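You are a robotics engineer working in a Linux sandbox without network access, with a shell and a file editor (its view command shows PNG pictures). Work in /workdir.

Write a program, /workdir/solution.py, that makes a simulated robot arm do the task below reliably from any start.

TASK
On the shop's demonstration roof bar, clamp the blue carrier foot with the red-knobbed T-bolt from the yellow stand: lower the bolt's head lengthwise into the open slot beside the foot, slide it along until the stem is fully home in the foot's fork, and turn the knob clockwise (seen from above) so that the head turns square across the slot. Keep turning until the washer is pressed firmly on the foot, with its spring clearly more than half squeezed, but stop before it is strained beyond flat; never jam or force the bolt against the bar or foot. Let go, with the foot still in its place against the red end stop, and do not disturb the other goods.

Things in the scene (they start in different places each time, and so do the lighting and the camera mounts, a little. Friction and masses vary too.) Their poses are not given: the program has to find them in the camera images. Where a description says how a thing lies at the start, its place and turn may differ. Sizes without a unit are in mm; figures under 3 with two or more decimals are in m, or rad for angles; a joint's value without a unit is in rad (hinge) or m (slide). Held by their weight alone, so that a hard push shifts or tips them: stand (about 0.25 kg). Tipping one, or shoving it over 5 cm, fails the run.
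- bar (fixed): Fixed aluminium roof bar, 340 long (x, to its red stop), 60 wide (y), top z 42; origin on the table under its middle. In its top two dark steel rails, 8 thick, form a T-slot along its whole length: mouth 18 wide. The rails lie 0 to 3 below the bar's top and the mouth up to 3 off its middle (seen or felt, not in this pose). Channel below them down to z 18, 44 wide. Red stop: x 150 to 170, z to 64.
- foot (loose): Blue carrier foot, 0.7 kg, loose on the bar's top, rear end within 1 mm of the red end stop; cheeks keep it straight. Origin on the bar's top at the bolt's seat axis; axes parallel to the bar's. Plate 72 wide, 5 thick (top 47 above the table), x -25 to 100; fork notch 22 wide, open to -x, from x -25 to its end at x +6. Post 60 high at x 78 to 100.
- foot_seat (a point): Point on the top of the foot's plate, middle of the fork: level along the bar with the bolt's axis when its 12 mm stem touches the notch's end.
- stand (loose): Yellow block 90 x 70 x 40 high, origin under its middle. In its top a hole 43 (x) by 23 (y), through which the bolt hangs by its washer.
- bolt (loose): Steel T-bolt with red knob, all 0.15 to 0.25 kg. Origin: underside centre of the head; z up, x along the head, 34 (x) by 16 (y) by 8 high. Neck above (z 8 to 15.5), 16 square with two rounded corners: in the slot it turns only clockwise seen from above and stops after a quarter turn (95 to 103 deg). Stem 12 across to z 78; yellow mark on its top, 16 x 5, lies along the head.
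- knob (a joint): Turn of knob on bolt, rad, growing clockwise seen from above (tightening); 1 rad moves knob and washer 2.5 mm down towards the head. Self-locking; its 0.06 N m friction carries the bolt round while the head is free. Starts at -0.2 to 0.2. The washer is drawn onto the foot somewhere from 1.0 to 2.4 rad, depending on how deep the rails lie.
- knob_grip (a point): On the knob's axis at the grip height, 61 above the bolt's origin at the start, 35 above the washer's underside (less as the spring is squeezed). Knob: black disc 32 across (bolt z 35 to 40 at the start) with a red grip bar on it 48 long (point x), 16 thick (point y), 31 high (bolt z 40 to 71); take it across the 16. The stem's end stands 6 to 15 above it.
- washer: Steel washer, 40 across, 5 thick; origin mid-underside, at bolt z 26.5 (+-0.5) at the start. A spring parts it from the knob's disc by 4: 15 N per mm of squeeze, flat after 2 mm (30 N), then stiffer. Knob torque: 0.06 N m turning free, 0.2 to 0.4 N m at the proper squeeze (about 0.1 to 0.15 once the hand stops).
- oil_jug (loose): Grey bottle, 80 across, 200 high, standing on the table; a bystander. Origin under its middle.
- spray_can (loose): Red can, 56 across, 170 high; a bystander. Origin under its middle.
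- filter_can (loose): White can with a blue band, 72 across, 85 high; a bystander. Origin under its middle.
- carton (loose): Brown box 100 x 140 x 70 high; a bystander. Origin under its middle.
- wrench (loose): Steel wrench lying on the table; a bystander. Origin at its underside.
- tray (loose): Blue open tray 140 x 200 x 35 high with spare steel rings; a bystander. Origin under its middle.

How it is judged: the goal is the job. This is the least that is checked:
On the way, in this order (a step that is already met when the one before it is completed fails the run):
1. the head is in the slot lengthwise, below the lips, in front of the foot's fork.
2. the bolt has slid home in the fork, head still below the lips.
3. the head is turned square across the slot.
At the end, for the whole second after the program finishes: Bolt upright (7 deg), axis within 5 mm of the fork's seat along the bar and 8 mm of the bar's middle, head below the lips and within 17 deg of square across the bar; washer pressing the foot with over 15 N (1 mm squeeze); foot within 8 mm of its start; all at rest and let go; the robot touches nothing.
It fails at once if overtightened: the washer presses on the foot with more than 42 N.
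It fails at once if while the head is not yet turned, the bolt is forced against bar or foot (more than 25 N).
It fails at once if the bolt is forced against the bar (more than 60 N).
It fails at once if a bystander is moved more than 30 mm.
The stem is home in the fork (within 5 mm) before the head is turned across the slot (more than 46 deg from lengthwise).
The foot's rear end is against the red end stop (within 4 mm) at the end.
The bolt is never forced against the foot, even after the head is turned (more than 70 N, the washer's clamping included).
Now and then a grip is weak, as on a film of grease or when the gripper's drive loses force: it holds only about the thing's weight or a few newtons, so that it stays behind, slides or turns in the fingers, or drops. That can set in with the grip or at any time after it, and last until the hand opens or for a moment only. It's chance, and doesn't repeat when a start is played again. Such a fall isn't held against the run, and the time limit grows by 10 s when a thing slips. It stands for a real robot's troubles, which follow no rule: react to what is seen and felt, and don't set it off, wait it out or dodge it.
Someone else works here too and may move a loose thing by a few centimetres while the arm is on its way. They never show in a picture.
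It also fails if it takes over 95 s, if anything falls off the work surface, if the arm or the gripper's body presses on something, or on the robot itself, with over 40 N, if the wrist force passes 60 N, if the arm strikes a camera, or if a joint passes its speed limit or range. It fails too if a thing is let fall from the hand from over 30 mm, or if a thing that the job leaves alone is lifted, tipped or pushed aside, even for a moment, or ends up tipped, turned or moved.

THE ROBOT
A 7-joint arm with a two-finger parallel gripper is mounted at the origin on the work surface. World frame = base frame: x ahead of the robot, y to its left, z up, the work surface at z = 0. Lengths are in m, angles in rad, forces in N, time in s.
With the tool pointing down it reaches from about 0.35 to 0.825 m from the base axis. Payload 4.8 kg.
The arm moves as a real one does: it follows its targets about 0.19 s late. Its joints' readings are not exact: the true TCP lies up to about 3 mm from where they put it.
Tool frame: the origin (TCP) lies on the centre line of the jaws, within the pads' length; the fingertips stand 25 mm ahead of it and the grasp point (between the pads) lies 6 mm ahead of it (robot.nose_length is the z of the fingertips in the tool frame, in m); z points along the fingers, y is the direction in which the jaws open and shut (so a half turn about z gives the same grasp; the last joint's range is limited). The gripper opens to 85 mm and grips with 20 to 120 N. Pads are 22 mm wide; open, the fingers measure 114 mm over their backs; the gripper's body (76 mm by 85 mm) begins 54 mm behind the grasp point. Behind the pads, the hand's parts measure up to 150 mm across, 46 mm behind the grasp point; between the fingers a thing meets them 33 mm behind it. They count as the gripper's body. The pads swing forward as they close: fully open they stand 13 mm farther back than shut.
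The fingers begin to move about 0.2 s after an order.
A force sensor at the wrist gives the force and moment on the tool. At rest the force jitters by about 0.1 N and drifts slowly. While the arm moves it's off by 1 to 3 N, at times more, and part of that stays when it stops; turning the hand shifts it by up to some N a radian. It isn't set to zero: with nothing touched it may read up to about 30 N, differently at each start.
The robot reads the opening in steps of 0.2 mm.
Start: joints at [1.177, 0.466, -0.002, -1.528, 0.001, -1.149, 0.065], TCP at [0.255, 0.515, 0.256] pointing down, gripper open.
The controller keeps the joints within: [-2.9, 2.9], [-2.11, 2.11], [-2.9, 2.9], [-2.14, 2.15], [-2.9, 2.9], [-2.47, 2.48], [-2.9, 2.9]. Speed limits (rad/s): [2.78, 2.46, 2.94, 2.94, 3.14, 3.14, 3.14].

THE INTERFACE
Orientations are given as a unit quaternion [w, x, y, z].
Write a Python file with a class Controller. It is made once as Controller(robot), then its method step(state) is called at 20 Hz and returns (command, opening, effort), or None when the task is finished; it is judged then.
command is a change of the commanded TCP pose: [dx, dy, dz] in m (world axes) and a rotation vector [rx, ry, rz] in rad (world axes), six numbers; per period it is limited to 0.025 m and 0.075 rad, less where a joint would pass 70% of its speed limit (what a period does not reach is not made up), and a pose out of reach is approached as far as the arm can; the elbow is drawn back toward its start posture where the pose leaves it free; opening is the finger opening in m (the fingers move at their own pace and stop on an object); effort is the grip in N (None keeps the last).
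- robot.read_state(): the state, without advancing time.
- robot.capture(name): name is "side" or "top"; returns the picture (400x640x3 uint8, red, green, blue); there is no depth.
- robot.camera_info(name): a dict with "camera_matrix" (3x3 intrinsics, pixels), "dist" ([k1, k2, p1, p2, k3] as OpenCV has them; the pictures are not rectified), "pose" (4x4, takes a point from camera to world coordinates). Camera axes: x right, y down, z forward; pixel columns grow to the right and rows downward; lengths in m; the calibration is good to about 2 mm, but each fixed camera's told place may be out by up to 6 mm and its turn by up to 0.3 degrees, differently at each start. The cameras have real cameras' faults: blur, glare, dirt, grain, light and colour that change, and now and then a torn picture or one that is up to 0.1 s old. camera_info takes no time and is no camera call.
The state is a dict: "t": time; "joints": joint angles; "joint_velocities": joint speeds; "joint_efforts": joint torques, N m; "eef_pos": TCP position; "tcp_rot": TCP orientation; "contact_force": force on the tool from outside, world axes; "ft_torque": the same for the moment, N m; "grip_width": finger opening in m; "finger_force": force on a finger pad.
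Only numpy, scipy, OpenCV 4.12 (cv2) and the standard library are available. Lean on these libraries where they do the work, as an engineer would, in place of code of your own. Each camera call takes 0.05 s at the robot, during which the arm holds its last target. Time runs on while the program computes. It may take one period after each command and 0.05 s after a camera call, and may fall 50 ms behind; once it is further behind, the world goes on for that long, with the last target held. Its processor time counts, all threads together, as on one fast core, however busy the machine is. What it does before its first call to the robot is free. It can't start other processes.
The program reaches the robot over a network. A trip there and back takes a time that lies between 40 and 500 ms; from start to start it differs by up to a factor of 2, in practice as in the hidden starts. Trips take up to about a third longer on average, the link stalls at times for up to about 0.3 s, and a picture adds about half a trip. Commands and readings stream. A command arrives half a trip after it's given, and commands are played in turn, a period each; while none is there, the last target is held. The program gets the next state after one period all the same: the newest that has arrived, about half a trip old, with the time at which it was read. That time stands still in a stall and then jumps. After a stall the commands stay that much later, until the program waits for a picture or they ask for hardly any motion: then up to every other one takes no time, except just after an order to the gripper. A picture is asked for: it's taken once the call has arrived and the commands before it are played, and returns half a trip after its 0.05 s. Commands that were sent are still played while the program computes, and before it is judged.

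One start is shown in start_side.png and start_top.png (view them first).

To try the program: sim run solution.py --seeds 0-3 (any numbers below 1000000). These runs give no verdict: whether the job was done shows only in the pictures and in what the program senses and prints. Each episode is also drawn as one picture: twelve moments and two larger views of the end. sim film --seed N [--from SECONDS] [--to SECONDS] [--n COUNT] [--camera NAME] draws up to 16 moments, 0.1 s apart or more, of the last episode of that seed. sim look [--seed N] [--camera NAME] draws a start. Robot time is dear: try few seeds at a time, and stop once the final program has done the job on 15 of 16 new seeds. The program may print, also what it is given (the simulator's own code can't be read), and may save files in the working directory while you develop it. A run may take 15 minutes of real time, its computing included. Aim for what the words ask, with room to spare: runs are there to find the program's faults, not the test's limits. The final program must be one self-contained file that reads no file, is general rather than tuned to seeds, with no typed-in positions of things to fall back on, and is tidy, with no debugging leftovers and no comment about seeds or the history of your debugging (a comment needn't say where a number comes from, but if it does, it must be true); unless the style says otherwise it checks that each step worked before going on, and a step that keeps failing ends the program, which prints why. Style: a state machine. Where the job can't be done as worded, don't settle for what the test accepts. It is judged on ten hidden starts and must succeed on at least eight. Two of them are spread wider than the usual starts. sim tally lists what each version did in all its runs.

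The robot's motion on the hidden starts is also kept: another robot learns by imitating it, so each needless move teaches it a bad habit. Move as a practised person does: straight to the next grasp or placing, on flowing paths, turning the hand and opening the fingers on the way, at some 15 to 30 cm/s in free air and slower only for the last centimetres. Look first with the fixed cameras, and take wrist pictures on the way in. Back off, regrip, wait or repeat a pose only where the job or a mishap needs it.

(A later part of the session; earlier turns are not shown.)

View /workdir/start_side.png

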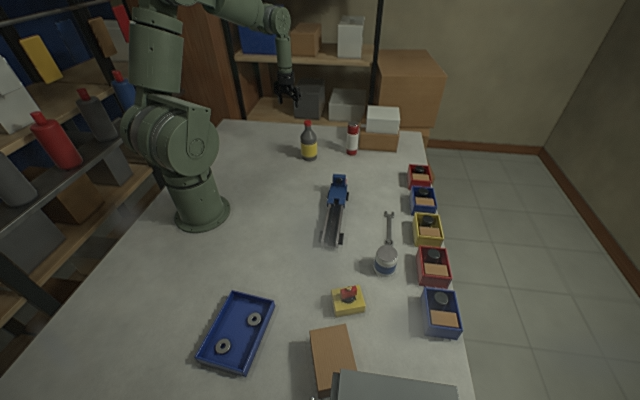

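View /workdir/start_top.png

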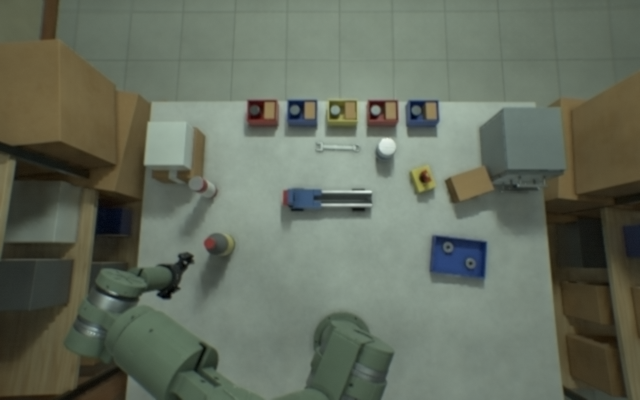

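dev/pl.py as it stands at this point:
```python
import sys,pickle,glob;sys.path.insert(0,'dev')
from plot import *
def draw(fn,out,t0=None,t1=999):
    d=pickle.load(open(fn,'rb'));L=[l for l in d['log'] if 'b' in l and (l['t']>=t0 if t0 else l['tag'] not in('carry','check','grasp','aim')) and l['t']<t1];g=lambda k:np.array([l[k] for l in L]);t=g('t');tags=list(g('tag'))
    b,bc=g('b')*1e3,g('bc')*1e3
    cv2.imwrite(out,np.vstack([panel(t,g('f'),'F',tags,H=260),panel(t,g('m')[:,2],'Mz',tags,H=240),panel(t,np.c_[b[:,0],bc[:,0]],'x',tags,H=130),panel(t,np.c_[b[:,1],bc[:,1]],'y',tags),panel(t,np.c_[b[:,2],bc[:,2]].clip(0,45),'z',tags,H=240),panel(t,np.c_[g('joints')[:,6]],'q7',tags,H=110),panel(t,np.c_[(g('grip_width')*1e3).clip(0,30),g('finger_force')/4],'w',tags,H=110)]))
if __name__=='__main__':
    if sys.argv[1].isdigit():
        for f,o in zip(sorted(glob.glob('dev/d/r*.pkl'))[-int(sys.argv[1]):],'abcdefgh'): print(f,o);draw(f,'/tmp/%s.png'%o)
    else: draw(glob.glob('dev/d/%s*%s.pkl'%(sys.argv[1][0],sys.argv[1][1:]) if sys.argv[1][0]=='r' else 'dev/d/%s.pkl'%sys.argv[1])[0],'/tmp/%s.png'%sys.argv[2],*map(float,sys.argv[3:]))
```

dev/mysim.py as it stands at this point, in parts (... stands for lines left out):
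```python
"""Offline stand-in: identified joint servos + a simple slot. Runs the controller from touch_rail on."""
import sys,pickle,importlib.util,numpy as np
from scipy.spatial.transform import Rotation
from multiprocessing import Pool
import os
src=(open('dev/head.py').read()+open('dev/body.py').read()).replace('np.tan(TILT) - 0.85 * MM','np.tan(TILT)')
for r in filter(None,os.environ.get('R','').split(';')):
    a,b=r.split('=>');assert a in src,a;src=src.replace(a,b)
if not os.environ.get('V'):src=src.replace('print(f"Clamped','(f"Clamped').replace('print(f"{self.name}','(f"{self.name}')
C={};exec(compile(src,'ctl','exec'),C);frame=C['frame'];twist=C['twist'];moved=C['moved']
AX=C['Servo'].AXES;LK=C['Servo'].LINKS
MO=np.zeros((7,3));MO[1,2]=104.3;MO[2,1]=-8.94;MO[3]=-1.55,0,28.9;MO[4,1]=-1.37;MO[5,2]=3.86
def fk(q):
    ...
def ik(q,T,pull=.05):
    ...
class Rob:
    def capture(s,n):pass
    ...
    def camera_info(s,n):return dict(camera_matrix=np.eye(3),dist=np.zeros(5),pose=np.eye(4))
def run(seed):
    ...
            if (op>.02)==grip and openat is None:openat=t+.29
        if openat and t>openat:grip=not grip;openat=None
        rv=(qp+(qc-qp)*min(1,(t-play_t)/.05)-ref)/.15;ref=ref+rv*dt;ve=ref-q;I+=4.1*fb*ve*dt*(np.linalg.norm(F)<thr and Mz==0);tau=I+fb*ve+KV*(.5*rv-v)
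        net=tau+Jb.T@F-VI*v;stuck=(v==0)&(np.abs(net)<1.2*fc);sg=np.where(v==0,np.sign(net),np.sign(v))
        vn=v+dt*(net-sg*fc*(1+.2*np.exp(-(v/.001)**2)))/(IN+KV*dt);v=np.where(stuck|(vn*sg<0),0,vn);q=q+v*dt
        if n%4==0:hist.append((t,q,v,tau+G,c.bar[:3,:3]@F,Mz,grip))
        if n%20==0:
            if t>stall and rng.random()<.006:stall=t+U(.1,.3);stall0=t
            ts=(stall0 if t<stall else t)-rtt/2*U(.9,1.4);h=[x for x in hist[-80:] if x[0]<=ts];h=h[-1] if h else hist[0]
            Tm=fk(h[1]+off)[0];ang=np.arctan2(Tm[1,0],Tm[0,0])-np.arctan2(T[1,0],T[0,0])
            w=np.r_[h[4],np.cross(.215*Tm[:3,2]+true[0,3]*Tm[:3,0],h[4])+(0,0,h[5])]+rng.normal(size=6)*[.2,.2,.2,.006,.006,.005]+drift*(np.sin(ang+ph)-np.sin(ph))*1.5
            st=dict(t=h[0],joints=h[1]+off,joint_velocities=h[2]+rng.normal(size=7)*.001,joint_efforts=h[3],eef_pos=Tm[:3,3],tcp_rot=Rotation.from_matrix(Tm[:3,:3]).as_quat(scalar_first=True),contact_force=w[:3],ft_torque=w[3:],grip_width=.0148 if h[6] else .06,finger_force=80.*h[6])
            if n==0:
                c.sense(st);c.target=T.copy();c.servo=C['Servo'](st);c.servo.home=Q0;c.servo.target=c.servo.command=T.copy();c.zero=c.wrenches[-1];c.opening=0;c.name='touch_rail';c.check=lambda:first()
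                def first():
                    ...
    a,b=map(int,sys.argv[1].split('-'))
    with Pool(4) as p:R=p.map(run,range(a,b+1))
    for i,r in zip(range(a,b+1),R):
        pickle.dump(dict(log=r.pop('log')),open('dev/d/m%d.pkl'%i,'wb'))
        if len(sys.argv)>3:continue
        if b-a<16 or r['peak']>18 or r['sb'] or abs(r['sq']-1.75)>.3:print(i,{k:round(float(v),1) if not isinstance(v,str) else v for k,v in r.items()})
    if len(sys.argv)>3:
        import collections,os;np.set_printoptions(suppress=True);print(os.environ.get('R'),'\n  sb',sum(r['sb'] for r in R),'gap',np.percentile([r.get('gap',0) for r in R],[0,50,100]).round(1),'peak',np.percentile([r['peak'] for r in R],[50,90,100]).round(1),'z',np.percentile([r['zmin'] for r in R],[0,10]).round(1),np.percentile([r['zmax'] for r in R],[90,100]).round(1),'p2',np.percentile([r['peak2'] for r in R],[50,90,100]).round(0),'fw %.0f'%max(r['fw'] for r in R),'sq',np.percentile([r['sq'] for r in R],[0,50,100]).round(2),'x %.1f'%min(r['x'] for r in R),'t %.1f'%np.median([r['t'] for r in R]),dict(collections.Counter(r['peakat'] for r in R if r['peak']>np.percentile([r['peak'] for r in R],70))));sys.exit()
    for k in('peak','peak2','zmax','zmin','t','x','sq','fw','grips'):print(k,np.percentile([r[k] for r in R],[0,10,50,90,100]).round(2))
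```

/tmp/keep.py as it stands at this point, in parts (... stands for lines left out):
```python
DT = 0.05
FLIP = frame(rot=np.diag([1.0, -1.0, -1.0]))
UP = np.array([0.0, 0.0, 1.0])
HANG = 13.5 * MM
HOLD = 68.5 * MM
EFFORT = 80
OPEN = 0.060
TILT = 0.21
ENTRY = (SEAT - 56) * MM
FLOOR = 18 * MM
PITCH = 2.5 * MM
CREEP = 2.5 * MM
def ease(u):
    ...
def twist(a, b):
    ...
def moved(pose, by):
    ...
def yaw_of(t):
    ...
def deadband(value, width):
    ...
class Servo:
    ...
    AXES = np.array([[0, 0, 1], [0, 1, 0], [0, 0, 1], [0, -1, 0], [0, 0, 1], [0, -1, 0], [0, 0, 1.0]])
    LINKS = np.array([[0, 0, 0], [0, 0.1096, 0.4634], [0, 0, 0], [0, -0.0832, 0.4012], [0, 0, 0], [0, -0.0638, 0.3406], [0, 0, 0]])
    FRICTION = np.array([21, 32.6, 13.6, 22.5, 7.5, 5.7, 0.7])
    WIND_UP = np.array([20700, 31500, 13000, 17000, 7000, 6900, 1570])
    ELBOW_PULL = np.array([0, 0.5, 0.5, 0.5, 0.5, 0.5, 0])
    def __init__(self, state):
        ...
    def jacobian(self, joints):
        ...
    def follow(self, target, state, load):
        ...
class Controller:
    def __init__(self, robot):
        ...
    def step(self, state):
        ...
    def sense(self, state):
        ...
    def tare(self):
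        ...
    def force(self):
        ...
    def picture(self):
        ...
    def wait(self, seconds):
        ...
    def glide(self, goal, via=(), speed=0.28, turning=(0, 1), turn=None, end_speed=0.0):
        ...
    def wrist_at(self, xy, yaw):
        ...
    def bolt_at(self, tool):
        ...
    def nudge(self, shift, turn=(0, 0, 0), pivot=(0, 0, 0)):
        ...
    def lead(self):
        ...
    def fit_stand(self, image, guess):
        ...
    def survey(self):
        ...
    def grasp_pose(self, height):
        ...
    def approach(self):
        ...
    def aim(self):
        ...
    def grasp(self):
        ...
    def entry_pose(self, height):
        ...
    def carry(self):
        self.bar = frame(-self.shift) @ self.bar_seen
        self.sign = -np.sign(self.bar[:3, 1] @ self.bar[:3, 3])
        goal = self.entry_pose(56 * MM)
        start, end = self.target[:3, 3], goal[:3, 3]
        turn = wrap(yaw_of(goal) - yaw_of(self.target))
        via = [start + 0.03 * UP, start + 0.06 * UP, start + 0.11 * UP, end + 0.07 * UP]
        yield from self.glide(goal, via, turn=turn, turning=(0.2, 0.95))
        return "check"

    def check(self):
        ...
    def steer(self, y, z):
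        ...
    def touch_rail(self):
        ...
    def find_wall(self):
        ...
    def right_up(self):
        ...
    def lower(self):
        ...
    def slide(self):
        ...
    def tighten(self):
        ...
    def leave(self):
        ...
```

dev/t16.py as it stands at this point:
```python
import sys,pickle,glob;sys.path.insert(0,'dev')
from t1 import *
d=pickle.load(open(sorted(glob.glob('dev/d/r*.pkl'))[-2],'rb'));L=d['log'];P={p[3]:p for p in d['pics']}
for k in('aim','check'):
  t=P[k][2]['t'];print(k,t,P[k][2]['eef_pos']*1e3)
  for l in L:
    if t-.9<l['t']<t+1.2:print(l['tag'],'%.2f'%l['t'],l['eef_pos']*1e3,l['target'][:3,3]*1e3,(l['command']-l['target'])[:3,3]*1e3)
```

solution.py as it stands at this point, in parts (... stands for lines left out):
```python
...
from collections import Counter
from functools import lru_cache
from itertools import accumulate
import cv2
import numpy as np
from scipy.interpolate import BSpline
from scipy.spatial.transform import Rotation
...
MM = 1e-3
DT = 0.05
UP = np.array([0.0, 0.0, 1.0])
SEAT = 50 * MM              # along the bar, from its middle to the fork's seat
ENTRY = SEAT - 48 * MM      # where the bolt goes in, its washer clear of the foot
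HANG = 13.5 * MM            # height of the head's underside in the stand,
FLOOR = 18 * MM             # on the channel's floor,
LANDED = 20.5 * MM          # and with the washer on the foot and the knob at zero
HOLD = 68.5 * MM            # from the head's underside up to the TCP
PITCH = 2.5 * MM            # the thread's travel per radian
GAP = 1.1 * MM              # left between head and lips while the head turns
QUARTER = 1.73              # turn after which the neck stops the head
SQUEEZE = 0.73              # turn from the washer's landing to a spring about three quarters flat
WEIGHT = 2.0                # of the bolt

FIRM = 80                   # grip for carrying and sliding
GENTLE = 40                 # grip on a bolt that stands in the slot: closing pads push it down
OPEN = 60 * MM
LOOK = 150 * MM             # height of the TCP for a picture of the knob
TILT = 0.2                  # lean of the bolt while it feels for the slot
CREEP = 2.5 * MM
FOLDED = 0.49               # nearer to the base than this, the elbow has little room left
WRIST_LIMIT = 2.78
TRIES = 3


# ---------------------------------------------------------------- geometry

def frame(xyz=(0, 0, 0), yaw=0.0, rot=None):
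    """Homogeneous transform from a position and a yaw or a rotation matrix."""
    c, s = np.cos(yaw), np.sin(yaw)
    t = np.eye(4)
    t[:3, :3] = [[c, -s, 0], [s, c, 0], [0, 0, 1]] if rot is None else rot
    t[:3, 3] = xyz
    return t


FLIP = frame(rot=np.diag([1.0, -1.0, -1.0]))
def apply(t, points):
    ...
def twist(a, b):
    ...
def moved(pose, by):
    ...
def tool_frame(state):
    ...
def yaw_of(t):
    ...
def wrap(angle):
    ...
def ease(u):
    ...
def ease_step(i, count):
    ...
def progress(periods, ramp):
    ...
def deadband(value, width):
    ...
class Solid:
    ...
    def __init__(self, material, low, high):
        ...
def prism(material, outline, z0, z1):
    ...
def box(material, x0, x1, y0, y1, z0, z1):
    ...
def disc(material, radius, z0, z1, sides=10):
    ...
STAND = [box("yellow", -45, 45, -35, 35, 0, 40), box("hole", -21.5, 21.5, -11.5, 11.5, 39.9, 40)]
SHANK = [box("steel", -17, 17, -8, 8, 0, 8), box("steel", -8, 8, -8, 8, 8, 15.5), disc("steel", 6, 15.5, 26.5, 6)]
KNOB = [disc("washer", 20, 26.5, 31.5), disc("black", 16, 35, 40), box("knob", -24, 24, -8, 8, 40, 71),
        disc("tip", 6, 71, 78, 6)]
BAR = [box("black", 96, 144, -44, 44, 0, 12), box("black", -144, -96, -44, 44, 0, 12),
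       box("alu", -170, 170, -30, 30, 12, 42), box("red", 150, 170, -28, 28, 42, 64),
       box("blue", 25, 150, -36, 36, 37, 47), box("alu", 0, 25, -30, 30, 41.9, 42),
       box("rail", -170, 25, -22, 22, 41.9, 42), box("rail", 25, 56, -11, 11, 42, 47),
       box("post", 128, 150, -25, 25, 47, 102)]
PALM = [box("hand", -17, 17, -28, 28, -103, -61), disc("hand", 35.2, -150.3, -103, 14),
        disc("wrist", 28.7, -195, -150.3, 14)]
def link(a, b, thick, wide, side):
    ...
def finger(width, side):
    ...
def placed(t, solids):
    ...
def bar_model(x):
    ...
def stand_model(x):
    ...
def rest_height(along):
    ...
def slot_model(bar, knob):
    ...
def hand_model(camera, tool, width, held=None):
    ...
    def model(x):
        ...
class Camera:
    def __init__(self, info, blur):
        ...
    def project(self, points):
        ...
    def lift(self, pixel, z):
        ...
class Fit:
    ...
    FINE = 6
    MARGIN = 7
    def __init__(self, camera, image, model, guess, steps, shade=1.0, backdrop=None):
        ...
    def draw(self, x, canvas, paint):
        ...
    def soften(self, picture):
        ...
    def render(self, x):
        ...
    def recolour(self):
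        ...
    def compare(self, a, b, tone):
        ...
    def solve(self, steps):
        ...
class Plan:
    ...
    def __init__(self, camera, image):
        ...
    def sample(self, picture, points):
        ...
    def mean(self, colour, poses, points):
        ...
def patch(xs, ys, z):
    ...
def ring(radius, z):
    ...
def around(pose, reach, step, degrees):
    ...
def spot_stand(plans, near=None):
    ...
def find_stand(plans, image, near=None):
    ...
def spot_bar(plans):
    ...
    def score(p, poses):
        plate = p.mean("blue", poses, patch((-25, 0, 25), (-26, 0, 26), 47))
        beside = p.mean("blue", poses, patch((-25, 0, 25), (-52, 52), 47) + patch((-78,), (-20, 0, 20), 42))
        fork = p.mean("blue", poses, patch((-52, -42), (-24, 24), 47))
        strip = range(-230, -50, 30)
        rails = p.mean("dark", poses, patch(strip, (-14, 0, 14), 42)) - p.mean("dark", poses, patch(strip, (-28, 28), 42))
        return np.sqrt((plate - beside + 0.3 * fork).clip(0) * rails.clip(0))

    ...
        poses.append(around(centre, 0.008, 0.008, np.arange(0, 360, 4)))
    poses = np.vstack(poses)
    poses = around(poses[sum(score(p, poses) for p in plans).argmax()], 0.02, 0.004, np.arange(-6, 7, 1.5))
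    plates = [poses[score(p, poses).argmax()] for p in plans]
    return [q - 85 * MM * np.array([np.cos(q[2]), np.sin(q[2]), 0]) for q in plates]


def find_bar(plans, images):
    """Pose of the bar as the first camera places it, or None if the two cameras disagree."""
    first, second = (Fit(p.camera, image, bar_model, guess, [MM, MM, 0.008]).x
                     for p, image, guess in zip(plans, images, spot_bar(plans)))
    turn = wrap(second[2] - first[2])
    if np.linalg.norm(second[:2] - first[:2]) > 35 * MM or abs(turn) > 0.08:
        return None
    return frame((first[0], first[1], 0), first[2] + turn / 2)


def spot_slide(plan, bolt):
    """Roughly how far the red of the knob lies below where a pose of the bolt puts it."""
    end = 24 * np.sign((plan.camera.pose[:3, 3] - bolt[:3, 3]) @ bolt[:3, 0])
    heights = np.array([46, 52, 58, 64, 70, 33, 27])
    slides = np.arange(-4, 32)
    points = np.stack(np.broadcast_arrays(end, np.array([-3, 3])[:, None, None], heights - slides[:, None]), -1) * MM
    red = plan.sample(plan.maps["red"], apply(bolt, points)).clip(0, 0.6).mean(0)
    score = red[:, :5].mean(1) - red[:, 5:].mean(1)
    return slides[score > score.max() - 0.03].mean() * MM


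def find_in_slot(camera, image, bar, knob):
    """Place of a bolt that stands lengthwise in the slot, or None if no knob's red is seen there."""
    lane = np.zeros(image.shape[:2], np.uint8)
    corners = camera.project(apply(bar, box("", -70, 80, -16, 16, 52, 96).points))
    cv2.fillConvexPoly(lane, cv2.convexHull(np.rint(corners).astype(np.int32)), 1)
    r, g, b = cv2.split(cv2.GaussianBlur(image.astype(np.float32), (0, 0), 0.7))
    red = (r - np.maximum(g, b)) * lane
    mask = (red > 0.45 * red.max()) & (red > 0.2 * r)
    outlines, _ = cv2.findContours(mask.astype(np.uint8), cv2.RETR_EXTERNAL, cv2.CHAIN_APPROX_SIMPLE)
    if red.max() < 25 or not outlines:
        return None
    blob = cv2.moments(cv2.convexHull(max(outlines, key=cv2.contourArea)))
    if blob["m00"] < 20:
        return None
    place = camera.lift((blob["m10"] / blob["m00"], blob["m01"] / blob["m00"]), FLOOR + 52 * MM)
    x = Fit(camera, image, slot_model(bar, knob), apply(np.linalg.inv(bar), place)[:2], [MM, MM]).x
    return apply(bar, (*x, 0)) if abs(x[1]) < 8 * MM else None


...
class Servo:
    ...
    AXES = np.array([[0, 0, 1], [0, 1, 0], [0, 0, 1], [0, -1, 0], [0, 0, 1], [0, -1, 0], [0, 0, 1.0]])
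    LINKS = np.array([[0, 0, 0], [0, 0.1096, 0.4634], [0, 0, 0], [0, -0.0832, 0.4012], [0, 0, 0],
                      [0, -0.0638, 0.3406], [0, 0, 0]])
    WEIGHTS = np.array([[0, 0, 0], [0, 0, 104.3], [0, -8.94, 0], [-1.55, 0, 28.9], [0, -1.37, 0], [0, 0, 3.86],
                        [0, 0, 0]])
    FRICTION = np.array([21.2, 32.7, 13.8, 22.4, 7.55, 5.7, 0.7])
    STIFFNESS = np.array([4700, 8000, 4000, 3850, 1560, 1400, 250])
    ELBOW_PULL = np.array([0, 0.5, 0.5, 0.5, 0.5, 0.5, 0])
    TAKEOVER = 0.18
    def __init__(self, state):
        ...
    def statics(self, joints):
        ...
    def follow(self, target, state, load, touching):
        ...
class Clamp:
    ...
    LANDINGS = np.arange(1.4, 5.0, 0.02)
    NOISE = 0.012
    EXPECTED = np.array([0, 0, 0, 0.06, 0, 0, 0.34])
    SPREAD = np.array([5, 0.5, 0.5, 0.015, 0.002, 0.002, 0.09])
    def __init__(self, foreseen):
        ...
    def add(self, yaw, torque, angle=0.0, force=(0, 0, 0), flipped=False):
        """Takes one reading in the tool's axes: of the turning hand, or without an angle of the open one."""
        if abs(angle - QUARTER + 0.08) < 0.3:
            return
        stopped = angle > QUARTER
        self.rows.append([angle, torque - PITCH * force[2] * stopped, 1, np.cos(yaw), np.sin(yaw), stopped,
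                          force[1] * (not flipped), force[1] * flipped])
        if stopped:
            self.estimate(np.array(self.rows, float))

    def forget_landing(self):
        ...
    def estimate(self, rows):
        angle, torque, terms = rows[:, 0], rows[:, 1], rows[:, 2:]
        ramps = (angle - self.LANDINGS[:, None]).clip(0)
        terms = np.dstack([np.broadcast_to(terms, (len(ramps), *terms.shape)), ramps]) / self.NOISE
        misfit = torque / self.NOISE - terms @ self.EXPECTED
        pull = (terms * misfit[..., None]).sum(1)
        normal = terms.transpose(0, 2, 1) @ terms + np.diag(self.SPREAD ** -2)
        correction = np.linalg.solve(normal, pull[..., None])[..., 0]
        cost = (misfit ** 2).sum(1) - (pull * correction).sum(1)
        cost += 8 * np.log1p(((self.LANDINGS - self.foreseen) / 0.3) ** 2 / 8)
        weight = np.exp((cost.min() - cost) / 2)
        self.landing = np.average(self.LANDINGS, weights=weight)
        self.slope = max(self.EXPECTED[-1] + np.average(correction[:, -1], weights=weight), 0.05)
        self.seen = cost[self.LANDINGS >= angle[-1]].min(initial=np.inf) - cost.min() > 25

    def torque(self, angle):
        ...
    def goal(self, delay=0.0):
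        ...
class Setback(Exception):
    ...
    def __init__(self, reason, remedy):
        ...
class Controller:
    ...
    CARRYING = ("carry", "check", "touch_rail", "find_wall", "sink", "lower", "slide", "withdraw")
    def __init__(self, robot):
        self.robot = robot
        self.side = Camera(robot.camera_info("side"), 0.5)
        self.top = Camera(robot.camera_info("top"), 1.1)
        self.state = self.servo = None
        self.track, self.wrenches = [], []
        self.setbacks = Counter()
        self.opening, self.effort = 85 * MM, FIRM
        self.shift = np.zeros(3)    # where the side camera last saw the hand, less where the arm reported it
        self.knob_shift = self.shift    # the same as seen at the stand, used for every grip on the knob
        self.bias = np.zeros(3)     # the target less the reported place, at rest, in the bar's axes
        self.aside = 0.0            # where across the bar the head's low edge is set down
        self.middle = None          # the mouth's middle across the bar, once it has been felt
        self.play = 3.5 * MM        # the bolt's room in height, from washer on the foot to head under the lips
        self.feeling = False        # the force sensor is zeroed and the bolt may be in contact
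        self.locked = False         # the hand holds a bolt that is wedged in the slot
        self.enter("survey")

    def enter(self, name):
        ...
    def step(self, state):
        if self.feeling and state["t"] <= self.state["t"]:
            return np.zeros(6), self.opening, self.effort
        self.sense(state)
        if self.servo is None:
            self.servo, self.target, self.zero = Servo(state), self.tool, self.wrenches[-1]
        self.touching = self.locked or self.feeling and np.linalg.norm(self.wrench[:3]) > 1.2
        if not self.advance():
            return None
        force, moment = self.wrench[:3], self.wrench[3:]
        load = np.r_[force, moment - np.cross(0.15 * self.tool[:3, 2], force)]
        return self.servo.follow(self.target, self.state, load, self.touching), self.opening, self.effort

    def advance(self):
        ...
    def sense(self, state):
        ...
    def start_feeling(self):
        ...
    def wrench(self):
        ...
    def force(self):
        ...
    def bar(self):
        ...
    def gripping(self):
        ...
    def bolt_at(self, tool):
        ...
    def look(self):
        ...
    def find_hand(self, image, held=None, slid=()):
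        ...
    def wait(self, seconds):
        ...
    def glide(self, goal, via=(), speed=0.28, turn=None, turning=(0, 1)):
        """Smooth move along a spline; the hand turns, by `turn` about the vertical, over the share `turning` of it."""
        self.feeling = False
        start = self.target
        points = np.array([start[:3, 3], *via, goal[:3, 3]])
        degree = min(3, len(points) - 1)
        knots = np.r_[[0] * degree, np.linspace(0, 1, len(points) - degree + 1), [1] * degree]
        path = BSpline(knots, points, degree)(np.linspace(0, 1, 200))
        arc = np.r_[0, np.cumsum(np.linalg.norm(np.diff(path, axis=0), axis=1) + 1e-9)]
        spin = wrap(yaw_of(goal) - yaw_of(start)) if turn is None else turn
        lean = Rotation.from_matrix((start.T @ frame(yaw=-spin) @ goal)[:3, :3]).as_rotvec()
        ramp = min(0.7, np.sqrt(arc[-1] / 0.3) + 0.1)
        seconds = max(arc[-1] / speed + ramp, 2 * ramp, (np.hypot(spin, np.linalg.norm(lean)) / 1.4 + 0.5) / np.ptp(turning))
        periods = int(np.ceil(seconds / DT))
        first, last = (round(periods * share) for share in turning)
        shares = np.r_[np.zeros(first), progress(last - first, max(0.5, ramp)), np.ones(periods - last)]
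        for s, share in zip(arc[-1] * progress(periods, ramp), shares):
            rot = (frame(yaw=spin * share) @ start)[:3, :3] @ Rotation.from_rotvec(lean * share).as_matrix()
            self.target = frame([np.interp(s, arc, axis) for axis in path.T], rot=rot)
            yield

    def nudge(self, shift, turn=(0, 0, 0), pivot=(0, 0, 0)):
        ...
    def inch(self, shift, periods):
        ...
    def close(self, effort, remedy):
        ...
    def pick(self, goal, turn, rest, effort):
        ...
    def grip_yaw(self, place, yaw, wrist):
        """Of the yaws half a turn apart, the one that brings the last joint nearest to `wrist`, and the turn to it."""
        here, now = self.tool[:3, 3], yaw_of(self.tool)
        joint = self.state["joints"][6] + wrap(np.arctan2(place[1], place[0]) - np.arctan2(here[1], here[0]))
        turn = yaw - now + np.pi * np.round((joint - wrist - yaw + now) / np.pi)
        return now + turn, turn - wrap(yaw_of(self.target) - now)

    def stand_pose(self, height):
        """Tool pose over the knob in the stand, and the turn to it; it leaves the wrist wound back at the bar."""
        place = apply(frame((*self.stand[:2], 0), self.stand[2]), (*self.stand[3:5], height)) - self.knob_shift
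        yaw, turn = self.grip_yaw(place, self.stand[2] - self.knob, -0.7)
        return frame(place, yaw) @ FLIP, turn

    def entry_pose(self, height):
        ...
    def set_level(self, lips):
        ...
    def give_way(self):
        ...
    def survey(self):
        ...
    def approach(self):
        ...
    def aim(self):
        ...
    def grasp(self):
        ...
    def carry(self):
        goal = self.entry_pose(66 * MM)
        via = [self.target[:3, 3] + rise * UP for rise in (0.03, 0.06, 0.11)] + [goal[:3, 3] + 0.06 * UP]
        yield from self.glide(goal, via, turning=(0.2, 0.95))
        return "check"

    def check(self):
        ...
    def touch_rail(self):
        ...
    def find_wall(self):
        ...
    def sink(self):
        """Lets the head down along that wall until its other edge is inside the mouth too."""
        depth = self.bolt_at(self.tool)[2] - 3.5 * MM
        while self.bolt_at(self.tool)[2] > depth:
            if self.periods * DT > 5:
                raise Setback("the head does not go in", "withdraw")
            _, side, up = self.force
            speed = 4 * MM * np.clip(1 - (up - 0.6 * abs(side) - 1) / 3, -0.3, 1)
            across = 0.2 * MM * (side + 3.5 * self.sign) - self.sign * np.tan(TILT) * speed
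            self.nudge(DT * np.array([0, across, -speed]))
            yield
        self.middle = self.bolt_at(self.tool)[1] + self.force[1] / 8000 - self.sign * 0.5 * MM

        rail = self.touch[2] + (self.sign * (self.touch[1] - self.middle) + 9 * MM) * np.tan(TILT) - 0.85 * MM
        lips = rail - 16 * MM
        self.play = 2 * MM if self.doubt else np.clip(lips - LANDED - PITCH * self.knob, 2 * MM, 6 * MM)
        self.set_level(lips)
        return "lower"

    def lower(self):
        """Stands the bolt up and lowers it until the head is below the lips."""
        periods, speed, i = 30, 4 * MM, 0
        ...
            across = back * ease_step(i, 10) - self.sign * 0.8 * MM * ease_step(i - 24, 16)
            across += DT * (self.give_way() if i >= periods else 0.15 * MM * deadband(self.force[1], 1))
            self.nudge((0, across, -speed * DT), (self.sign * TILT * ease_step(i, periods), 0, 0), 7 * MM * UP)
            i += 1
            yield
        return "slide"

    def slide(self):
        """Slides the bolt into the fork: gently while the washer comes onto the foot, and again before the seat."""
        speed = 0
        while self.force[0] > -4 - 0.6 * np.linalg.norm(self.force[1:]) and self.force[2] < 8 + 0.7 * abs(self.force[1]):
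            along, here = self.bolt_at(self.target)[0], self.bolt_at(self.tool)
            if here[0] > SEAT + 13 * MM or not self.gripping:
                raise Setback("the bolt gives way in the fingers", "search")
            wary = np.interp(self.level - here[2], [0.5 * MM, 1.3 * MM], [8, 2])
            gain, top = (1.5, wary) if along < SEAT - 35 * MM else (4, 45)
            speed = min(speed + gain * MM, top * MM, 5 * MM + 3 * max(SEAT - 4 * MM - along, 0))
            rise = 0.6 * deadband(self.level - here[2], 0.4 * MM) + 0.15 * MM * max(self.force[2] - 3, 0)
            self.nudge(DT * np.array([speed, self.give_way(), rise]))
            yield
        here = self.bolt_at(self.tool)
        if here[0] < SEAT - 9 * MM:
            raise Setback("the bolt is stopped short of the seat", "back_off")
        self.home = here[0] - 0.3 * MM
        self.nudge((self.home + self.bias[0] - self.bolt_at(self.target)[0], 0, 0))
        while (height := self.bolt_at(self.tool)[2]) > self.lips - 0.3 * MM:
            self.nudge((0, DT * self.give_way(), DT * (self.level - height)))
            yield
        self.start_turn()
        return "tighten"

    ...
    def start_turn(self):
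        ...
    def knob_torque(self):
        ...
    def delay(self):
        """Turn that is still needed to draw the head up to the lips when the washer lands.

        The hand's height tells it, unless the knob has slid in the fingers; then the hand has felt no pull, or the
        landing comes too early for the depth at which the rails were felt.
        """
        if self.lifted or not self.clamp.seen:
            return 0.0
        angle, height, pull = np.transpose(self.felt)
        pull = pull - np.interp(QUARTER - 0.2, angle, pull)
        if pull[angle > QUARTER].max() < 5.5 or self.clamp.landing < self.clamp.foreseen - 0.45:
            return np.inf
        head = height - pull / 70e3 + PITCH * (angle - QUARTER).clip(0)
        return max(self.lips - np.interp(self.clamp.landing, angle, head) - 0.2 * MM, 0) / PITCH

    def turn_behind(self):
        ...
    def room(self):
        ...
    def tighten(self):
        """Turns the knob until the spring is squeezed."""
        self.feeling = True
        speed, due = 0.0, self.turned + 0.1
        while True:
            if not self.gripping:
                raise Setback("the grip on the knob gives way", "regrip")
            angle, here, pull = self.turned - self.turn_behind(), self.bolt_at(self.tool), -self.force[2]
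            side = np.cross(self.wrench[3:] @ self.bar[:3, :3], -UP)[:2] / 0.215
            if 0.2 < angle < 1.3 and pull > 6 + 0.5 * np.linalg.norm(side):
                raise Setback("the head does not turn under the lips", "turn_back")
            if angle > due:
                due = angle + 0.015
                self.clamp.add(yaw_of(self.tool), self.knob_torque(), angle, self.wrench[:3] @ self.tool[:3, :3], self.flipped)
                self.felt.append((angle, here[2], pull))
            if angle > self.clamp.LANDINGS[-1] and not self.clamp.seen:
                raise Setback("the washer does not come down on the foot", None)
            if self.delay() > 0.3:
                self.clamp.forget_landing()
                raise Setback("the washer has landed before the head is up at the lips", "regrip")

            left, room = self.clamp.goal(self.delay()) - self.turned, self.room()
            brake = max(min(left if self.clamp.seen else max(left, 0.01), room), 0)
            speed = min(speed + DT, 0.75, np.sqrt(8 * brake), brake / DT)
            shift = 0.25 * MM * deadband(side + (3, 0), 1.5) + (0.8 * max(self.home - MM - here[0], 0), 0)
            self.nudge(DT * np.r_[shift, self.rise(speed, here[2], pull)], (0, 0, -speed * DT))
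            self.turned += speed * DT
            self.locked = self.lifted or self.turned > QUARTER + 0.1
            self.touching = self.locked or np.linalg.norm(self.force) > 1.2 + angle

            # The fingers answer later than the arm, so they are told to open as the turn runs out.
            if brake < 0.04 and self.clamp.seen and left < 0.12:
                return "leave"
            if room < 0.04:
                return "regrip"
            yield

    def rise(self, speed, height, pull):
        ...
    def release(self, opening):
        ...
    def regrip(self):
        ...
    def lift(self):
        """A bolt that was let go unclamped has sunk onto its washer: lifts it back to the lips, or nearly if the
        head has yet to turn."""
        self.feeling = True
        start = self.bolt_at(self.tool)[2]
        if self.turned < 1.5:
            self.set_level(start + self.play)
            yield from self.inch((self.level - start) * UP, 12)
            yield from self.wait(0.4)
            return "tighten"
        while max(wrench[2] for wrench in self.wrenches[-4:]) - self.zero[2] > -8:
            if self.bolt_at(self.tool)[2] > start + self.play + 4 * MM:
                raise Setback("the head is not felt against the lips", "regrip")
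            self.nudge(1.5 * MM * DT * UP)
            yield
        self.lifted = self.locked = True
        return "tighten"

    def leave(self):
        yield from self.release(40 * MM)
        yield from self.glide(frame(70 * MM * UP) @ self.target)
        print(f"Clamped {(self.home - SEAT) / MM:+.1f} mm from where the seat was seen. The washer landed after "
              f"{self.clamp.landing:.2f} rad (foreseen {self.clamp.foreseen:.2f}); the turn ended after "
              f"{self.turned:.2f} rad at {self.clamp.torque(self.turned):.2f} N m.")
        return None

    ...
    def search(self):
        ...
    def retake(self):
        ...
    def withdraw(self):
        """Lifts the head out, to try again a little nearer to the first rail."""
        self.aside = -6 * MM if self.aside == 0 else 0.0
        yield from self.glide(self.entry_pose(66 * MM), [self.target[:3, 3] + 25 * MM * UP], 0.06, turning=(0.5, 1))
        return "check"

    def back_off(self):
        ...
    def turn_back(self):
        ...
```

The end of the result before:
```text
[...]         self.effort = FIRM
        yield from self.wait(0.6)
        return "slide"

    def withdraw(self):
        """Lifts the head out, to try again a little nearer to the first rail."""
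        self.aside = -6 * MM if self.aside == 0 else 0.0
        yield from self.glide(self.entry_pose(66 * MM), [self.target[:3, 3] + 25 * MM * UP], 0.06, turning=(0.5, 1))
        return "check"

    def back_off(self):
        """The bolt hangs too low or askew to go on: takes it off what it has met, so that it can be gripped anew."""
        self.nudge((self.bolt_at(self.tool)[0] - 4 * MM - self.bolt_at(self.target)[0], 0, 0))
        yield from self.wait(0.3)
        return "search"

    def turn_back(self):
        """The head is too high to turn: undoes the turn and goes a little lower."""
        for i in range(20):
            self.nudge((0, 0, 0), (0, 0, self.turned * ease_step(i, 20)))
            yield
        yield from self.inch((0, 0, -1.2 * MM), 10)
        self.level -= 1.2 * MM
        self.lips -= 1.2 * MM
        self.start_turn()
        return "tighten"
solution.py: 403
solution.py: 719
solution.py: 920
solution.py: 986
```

```bash
cd /workdir; export OMP_NUM_THREADS=1; python3 - <<'E'
s=open('dev/body.py').read()
def rep(a,b):
    global s
    assert a in s,a
    s=s.replace(a,b)
def between(a,b,new):
    global s
    i=s.index(a);j=s.index(b,i) if b else len(s)
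    s=s[:i]+new+s[j:]
between("        self.shift = np.zeros(3) ","        self.enter(\"survey\")",'''        self.shift = np.zeros(3)        # where the side camera last saw the hand, less where the arm reported it
        self.knob_shift = np.zeros(3)   # the same as seen at the stand, used for every grip on the knob
        self.bias = np.zeros(3)         # the target less the reported place, at rest, in the bar's axes
        self.aside = 0.0                # where across the bar the head's low edge is set down
        self.middle = None              # the mouth's middle across the bar, once it has been felt
        self.play = 3.5 * MM            # the bolt's room in height, from washer on the foot to head at the lips
        self.feeling = False            # the force sensor is zeroed and the bolt may be in contact
        self.locked = False             # the hand holds a bolt that is wedged in the slot
        self.hardest = 0.0              # greatest contact force on the way into the fork
''')
rep('''        if self.feeling and state["t"] <= self.state["t"]:
''','''        if self.feeling and state["t"] <= self.state["t"]:      # the link has stalled: don't push on blindly
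''')
rep("""        load = np.r_[force, moment - np.cross(0.15 * self.tool[:3, 2], force)]
""","""        if self.feeling and self.name in self.CARRYING:
            self.hardest = max(self.hardest, np.linalg.norm(force))
        load = np.r_[force, moment - np.cross((LEVER - HOLD) * self.tool[:3, 2], force)]
""")
rep("""        seconds = max(arc[-1] / speed + ramp, 2 * ramp, (np.hypot(spin, np.linalg.norm(lean)) / 1.4 + 0.5) / np.ptp(turning))
        periods = int(np.ceil(seconds / DT))
""","""        to_turn = (np.hypot(spin, np.linalg.norm(lean)) / 1.4 + 0.5) / np.ptp(turning)
        periods = int(np.ceil(max(arc[-1] / speed + ramp, 2 * ramp, to_turn) / DT))
""")
rep('''and the turn to it; it leaves the wrist wound back at the bar."""''','''and the turn to it."""''')
rep("""        goal = self.entry_pose(66 * MM)
        via =""","""        # Either end of the head may lead; the choice leaves the wrist wound back for the tightening.
        yaw, turn = self.grip_yaw(self.bar[:3, 3], yaw_of(self.bar) - self.knob, -1.1)
        if np.cos(yaw - yaw_of(self.bar)) < 0:
            self.held = self.held @ frame(yaw=np.pi)
        goal = self.entry_pose(HOVER)
        via =""")
rep("via, turning=(0.2, 0.95))","via, turn=turn, turning=(0.2, 0.95))")
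rep("self.entry_pose(66 * MM)","self.entry_pose(HOVER)")
rep("self.force[1] / 8000","self.force[1] / SIDE_STIFFNESS");rep("pull / 70e3","pull / PULL_STIFFNESS");rep("/ 0.215","/ LEVER")
rep("""
        rail = self.touch[2] + (self.sign * (self.touch[1] - self.middle) + 9 * MM) * np.tan(TILT) - 0.85 * MM
        lips = rail - 16 * MM
""","""
        # The rail's top is where its edge met the tilted head; rail and head are 8 mm thick each.
        rail = self.touch[2] + (self.sign * (self.touch[1] - self.middle) + 9 * MM) * np.tan(TILT)
        lips = rail - 16 * MM - TOUCH_EXCESS
""")
rep("""        while self.force[0] > -4 - 0.6 * np.linalg.norm(self.force[1:]) and self.force[2] < 8 + 0.7 * abs(self.force[1]):
""","""        while not self.blocked():
""")
rep("    def slide(self):",'''    def blocked(self):
        """Whether the sliding bolt meets more than friction, from ahead or from below."""
        ahead, side, up = self.force
        return -ahead > 4 + 0.6 * np.hypot(side, up) or up > 8 + 0.7 * abs(side)

    def slide(self):''')
rep("""                due = angle + 0.015
                self.clamp.add(yaw_of(self.tool), self.knob_torque(), angle, self.wrench[:3] @ self.tool[:3, :3], self.flipped)
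""","""                due, force = angle + 0.015, self.wrench[:3] @ self.tool[:3, :3]
                self.clamp.add(yaw_of(self.tool), self.knob_torque(), angle, force, self.flipped)
""")
rep("""            shift = 0.25 * MM * deadband(side""","""            # Sideways the hand gives way, but keeps the stem leaning lightly on the fork's end.
            shift = 0.25 * MM * deadband(side""")
between('        print(f"Clamped','        return None','''        print(f"Clamped. The bolt went home with at most {self.hardest:.0f} N. The washer landed after "
              f"{self.clamp.landing:.2f} rad (foreseen {self.clamp.foreseen:.2f}), and the turn ended after "
              f"{self.turned:.2f} rad at {self.clamp.torque(self.turned):.2f} N m.")
''')
rep('''        """A bolt that was let go unclamped has sunk onto its washer: lifts it back to the lips, or nearly if the
        head has yet to turn."""''','''        """Lifts a bolt that was let go unclamped back up to the lips, or nearly so if its head has yet to turn."""''')
rep('''    def leave(self):
''','''    def leave(self):
        """Lets go and rises clear of the knob."""
''')
rep("        pull = (terms * misfit[..., None]).sum(1)","        gradient = (terms * misfit[..., None]).sum(1)")
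rep("solve(normal, pull[..., None])","solve(normal, gradient[..., None])");rep("(pull * correction)","(gradient * correction)")
rep("        if abs(angle - QUARTER + 0.08) < 0.3:\n","        if abs(angle - QUARTER + 0.08) < 0.3:       # the head may or may not have stopped yet\n")
open('dev/body.py','w').write(s)
s=open('dev/head.py').read()
between("WEIGHT = 2.0","# ---------------------------------------------------------------- geometry",'''WEIGHT = 2.0                # of the bolt

FIRM = 80                   # grip for carrying and sliding
GENTLE = 40                 # grip on a bolt that stands in the slot, which closing pads push down
SIDE_STIFFNESS = 8e3        # of the grip, at the head
PULL_STIFFNESS = 70e3
LEVER = 0.215               # from the force sensor down to the neck
OPEN = 60 * MM
LOOK = 150 * MM             # height of the TCP for a picture of the knob
HOVER = 66 * MM             # height of the head for a picture over the bar
TILT = 0.2                  # lean of the bolt while it feels for the slot
CREEP = 2.5 * MM            # its speed as it does so
TOUCH_EXCESS = 0.85 * MM    # the tilted head feels the rail this much higher than the upright one finds it
FOLDED = 0.49               # nearer to the base than this, the elbow has little room left
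WRIST_LIMIT = 2.78
TRIES = 3                   # how often the same setback is put right


''')
between("def find_bar(","def spot_slide",'''def find_bar(plans, images):
    """Pose of the bar as the first camera places it, or None if it neither fits well nor the second agrees."""
    first, second = (Fit(p.camera, image, bar_model, guess, [MM, MM, 0.008])
                     for p, image, guess in zip(plans, images, spot_bar(plans)))
    turn = wrap(second.x[2] - first.x[2])
    agreed = np.linalg.norm(second.x[:2] - first.x[:2]) < 35 * MM and abs(turn) < 0.08
    return frame((*first.x[:2], 0), first.x[2] + agreed * turn / 2) if agreed or first.misfit < 0.47 else None


''')
rep("""        strip = range(-230, -50, 30)
        rails = p.mean("dark", poses, patch(strip, (-14, 0, 14), 42)) - p.mean("dark", poses, patch(strip, (-28, 28), 42))
        return np.sqrt((plate - beside + 0.3 * fork).clip(0) * rails.clip(0))""","""        rails, rims = (p.mean("dark", poses, patch(range(-230, -50, 30), ys, 42)) for ys in ((-14, 0, 14), (-28, 28)))
        return np.sqrt((plate - beside + 0.3 * fork).clip(0) * (rails - rims).clip(0))""")
open('dev/head.py','w').write(s)
s=open('dev/mysim.py').read();rep(".replace('np.tan(TILT) - 0.85 * MM','np.tan(TILT)')",".replace('TOUCH_EXCESS = 0.85','TOUCH_EXCESS = 0')");open('dev/mysim.py','w').write(s)
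E
sh dev/mk; awk 'length>120{print FILENAME": "FNR}' solution.py; python3 dev/mysim.py 0-15 none q; python3 - <<'E'
import pickle,glob,sys,numpy as np
sys.path.insert(0,'.');from solution import *
for fn in sorted(glob.glob('dev/d/r*.pkl'))[-20:-12]:
    d=pickle.load(open(fn,'rb'));S=Camera(d['info']['side'],.5);T=Camera(d['info']['top'],1.1);im=[p[1] for p in d['pics'][:2]]
    print(np.abs(find_bar([Plan(S,im[0]),Plan(T,im[1])],im)-d['bar']).max())
E
sim run solution.py --seeds 200-203
```

```text
None 
  sb 0 gap [0.7 1.  1.4] peak [12.8 14.8 15.1] z [0.6 1. ] [-0.2  0. ] p2 [23. 27. 33.] fw 27 sq [1.62 1.74 1.82] x -1.4 t 21.2 {'lower': 3, 'find_wall': 2}
0.0
0.0
0.0
0.0
0.0
0.0
0.0
0.0
seed 200: ran (33.02 s, 0.53 s of it while the program computed)
  peaks (forces smoothed over 0.04 s; joint_speed as a share of its limit): {'wrist_N': 23.63, 'joint_speed': 0.23}
  printed:
    Clamped. The bolt went home with at most 26 N. The washer landed after 3.55 rad (foreseen 3.73), and the turn ended after 4.25 rad at 0.27 N m.
seed 201: ran (33.32 s, 0.53 s of it while the program computed)
  peaks (forces smoothed over 0.04 s; joint_speed as a share of its limit): {'wrist_N': 16.36, 'joint_speed': 0.28}
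  printed:
    Clamped. The bolt went home with at most 11 N. The washer landed after 2.95 rad (foreseen 2.81), and the turn ended after 3.68 rad at 0.26 N m.
seed 202: ran (35.39 s, 0.72 s of it while the program computed)
  peaks (forces smoothed over 0.04 s; joint_speed as a share of its limit): {'wrist_N': 19.96, 'joint_speed': 0.3}
  printed:
    Clamped. The bolt went home with at most 12 N. The washer landed after 3.43 rad (foreseen 3.41), and the turn ended after 4.16 rad at 0.28 N m.
seed 203: ran (34.55 s, 0.49 s of it while the program computed)
  peaks (forces smoothed over 0.04 s; joint_speed as a share of its limit): {'wrist_N': 23.29, 'joint_speed': 0.24}
  printed:
    Clamped. The bolt went home with at most 15 N. The washer landed after 3.34 rad (foreseen 3.25), and the turn ended after 4.07 rad at 0.28 N m.
seed 200 drawn, picture: /workdir/pics/film_66_200.png
seed 201 drawn, picture: /workdir/pics/film_66_201.png
seed 202 drawn, picture: /workdir/pics/film_66_202.png
seed 203 drawn, picture: /workdir/pics/film_66_203.png
4 run
```

```bash
cd /workdir; export OMP_NUM_THREADS=1; sim run dev/run.py --seeds 200; python3 dev/pl.py 1
```

View /tmp/a.png

```text
seed 200: ran (33.93 s, 0.57 s of it while the program computed)
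  peaks (forces smoothed over 0.04 s; joint_speed as a share of its limit): {'wrist_N': 18.21, 'joint_speed': 0.23}
  printed:
    id r1799229211357140473
    Clamped. The bolt went home with at most 12 N. The washer landed after 3.54 rad (foreseen 3.69), and the turn ended after 4.25 rad at 0.28 N m.
    survey@0.0 approach@0.6 aim@4.3 grasp@5.0 carry@7.4 check@9.9 touch_rail@10.5 find_wall@13.5 sink@15.8 lower@17.7 slide@19.9 tighten@24.2 leave@30.4
    shift=[1.5 0.2 0. ] bias=[-0.5  0.1 -0.6] touch=[ 2.5 -8.  41.2] middle=-1.8 lips=24.9 play=4.9 level=22.7 home=49.8 knob=-200.0 onset=[3538.3 3686.3  312.6    0. ]
    {'touch_rail': 2, 'find_wall': 6, 'sink': 12, 'lower': 8, 'slide': 5, 'tighten': 16, 'leave': 13}
seed 200 drawn, picture: /workdir/pics/film_67_200.png
1 run
dev/d/r1799229211357140473.pkl a
```

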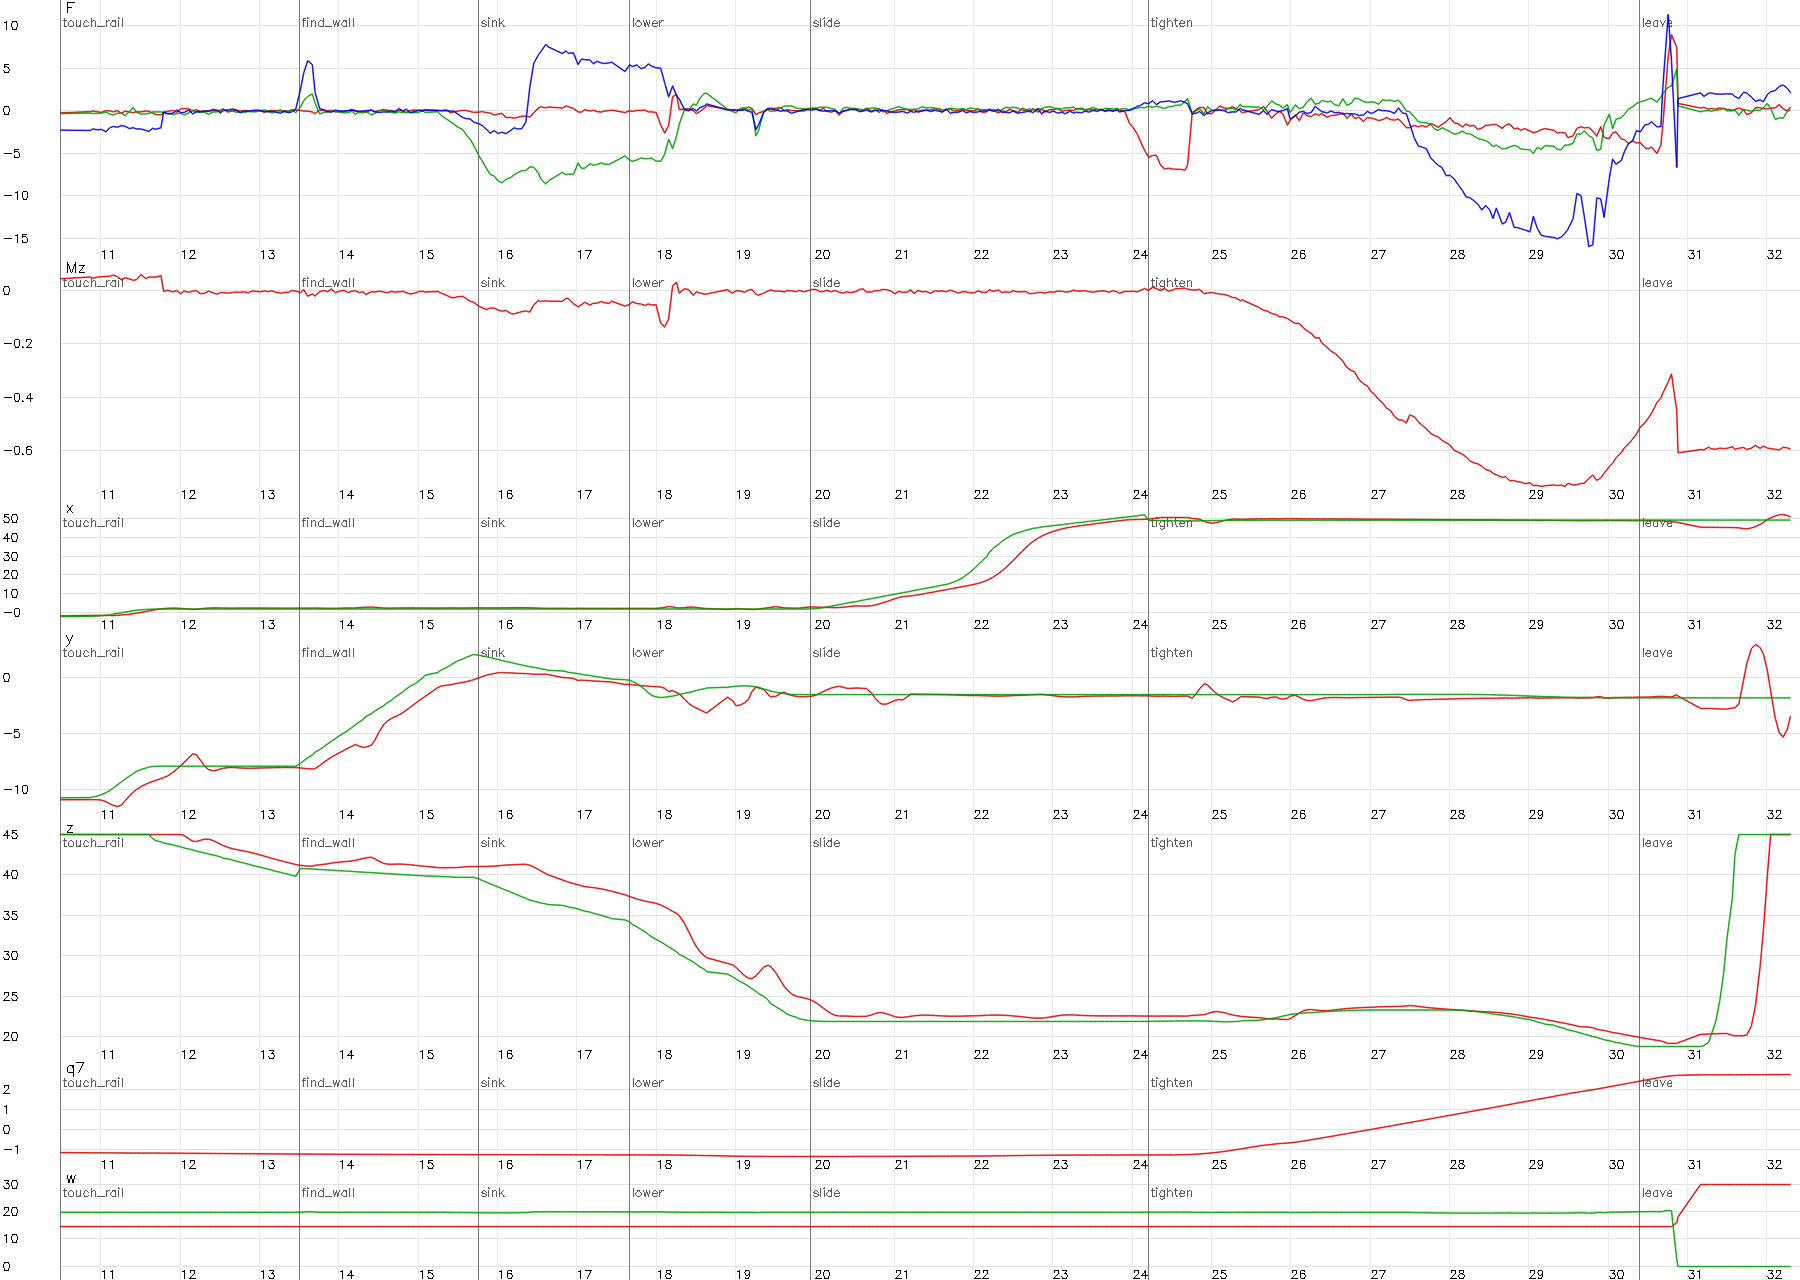

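```bash
cd /workdir; export OMP_NUM_THREADS=1; nproc; sed -i 's/rng.random()<.006/rng.random()<.012/' dev/mysim.py; sed -i "s/np.percentile(\[r\['peak'\] for r in R\],\[50,90,100\])/np.percentile([r['peak'] for r in R],[50,90,97,99,100])/; s/np.percentile(\[r\['peak'\] for r in R\],70)/np.percentile([r['peak'] for r in R],95)/" dev/mysim.py; time python3 dev/mysim.py 0-499 tighten q;  R='if self.feeling and state["t"] <=>if False and state["t"] <' python3 dev/mysim.py 0-499 tighten q
```

```text
1
None 
  sb 3 gap [0. 0. 0.] peak [12.4 15.1 16.7 17.5 21.5] z [-1.4  0.3] [0.2 3.5] p2 [0. 0. 0.] fw 0 sq [-6.31 -3.93 -1.78] x -44.0 t 14.6 {'find_wall': 6, 'lower': 17, 'slide': 1, 'back_off': 1}
if self.feeling and state["t"] <=>if False and state["t"] < 
  sb 5 gap [0. 0. 0.] peak [12.4 15.5 16.9 18.  25.3] z [-3.1  0.4] [0.2 2.2] p2 [0. 0. 0.] fw 0 sq [-6.31 -3.93 -1.78] x -45.4 t 14.2 {'lower': 12, 'find_wall': 7, 'sink': 2, 'slide': 3, 'back_off': 1}

real	3m48.785s
user	14m3.599s
sys	0m1.957s
```

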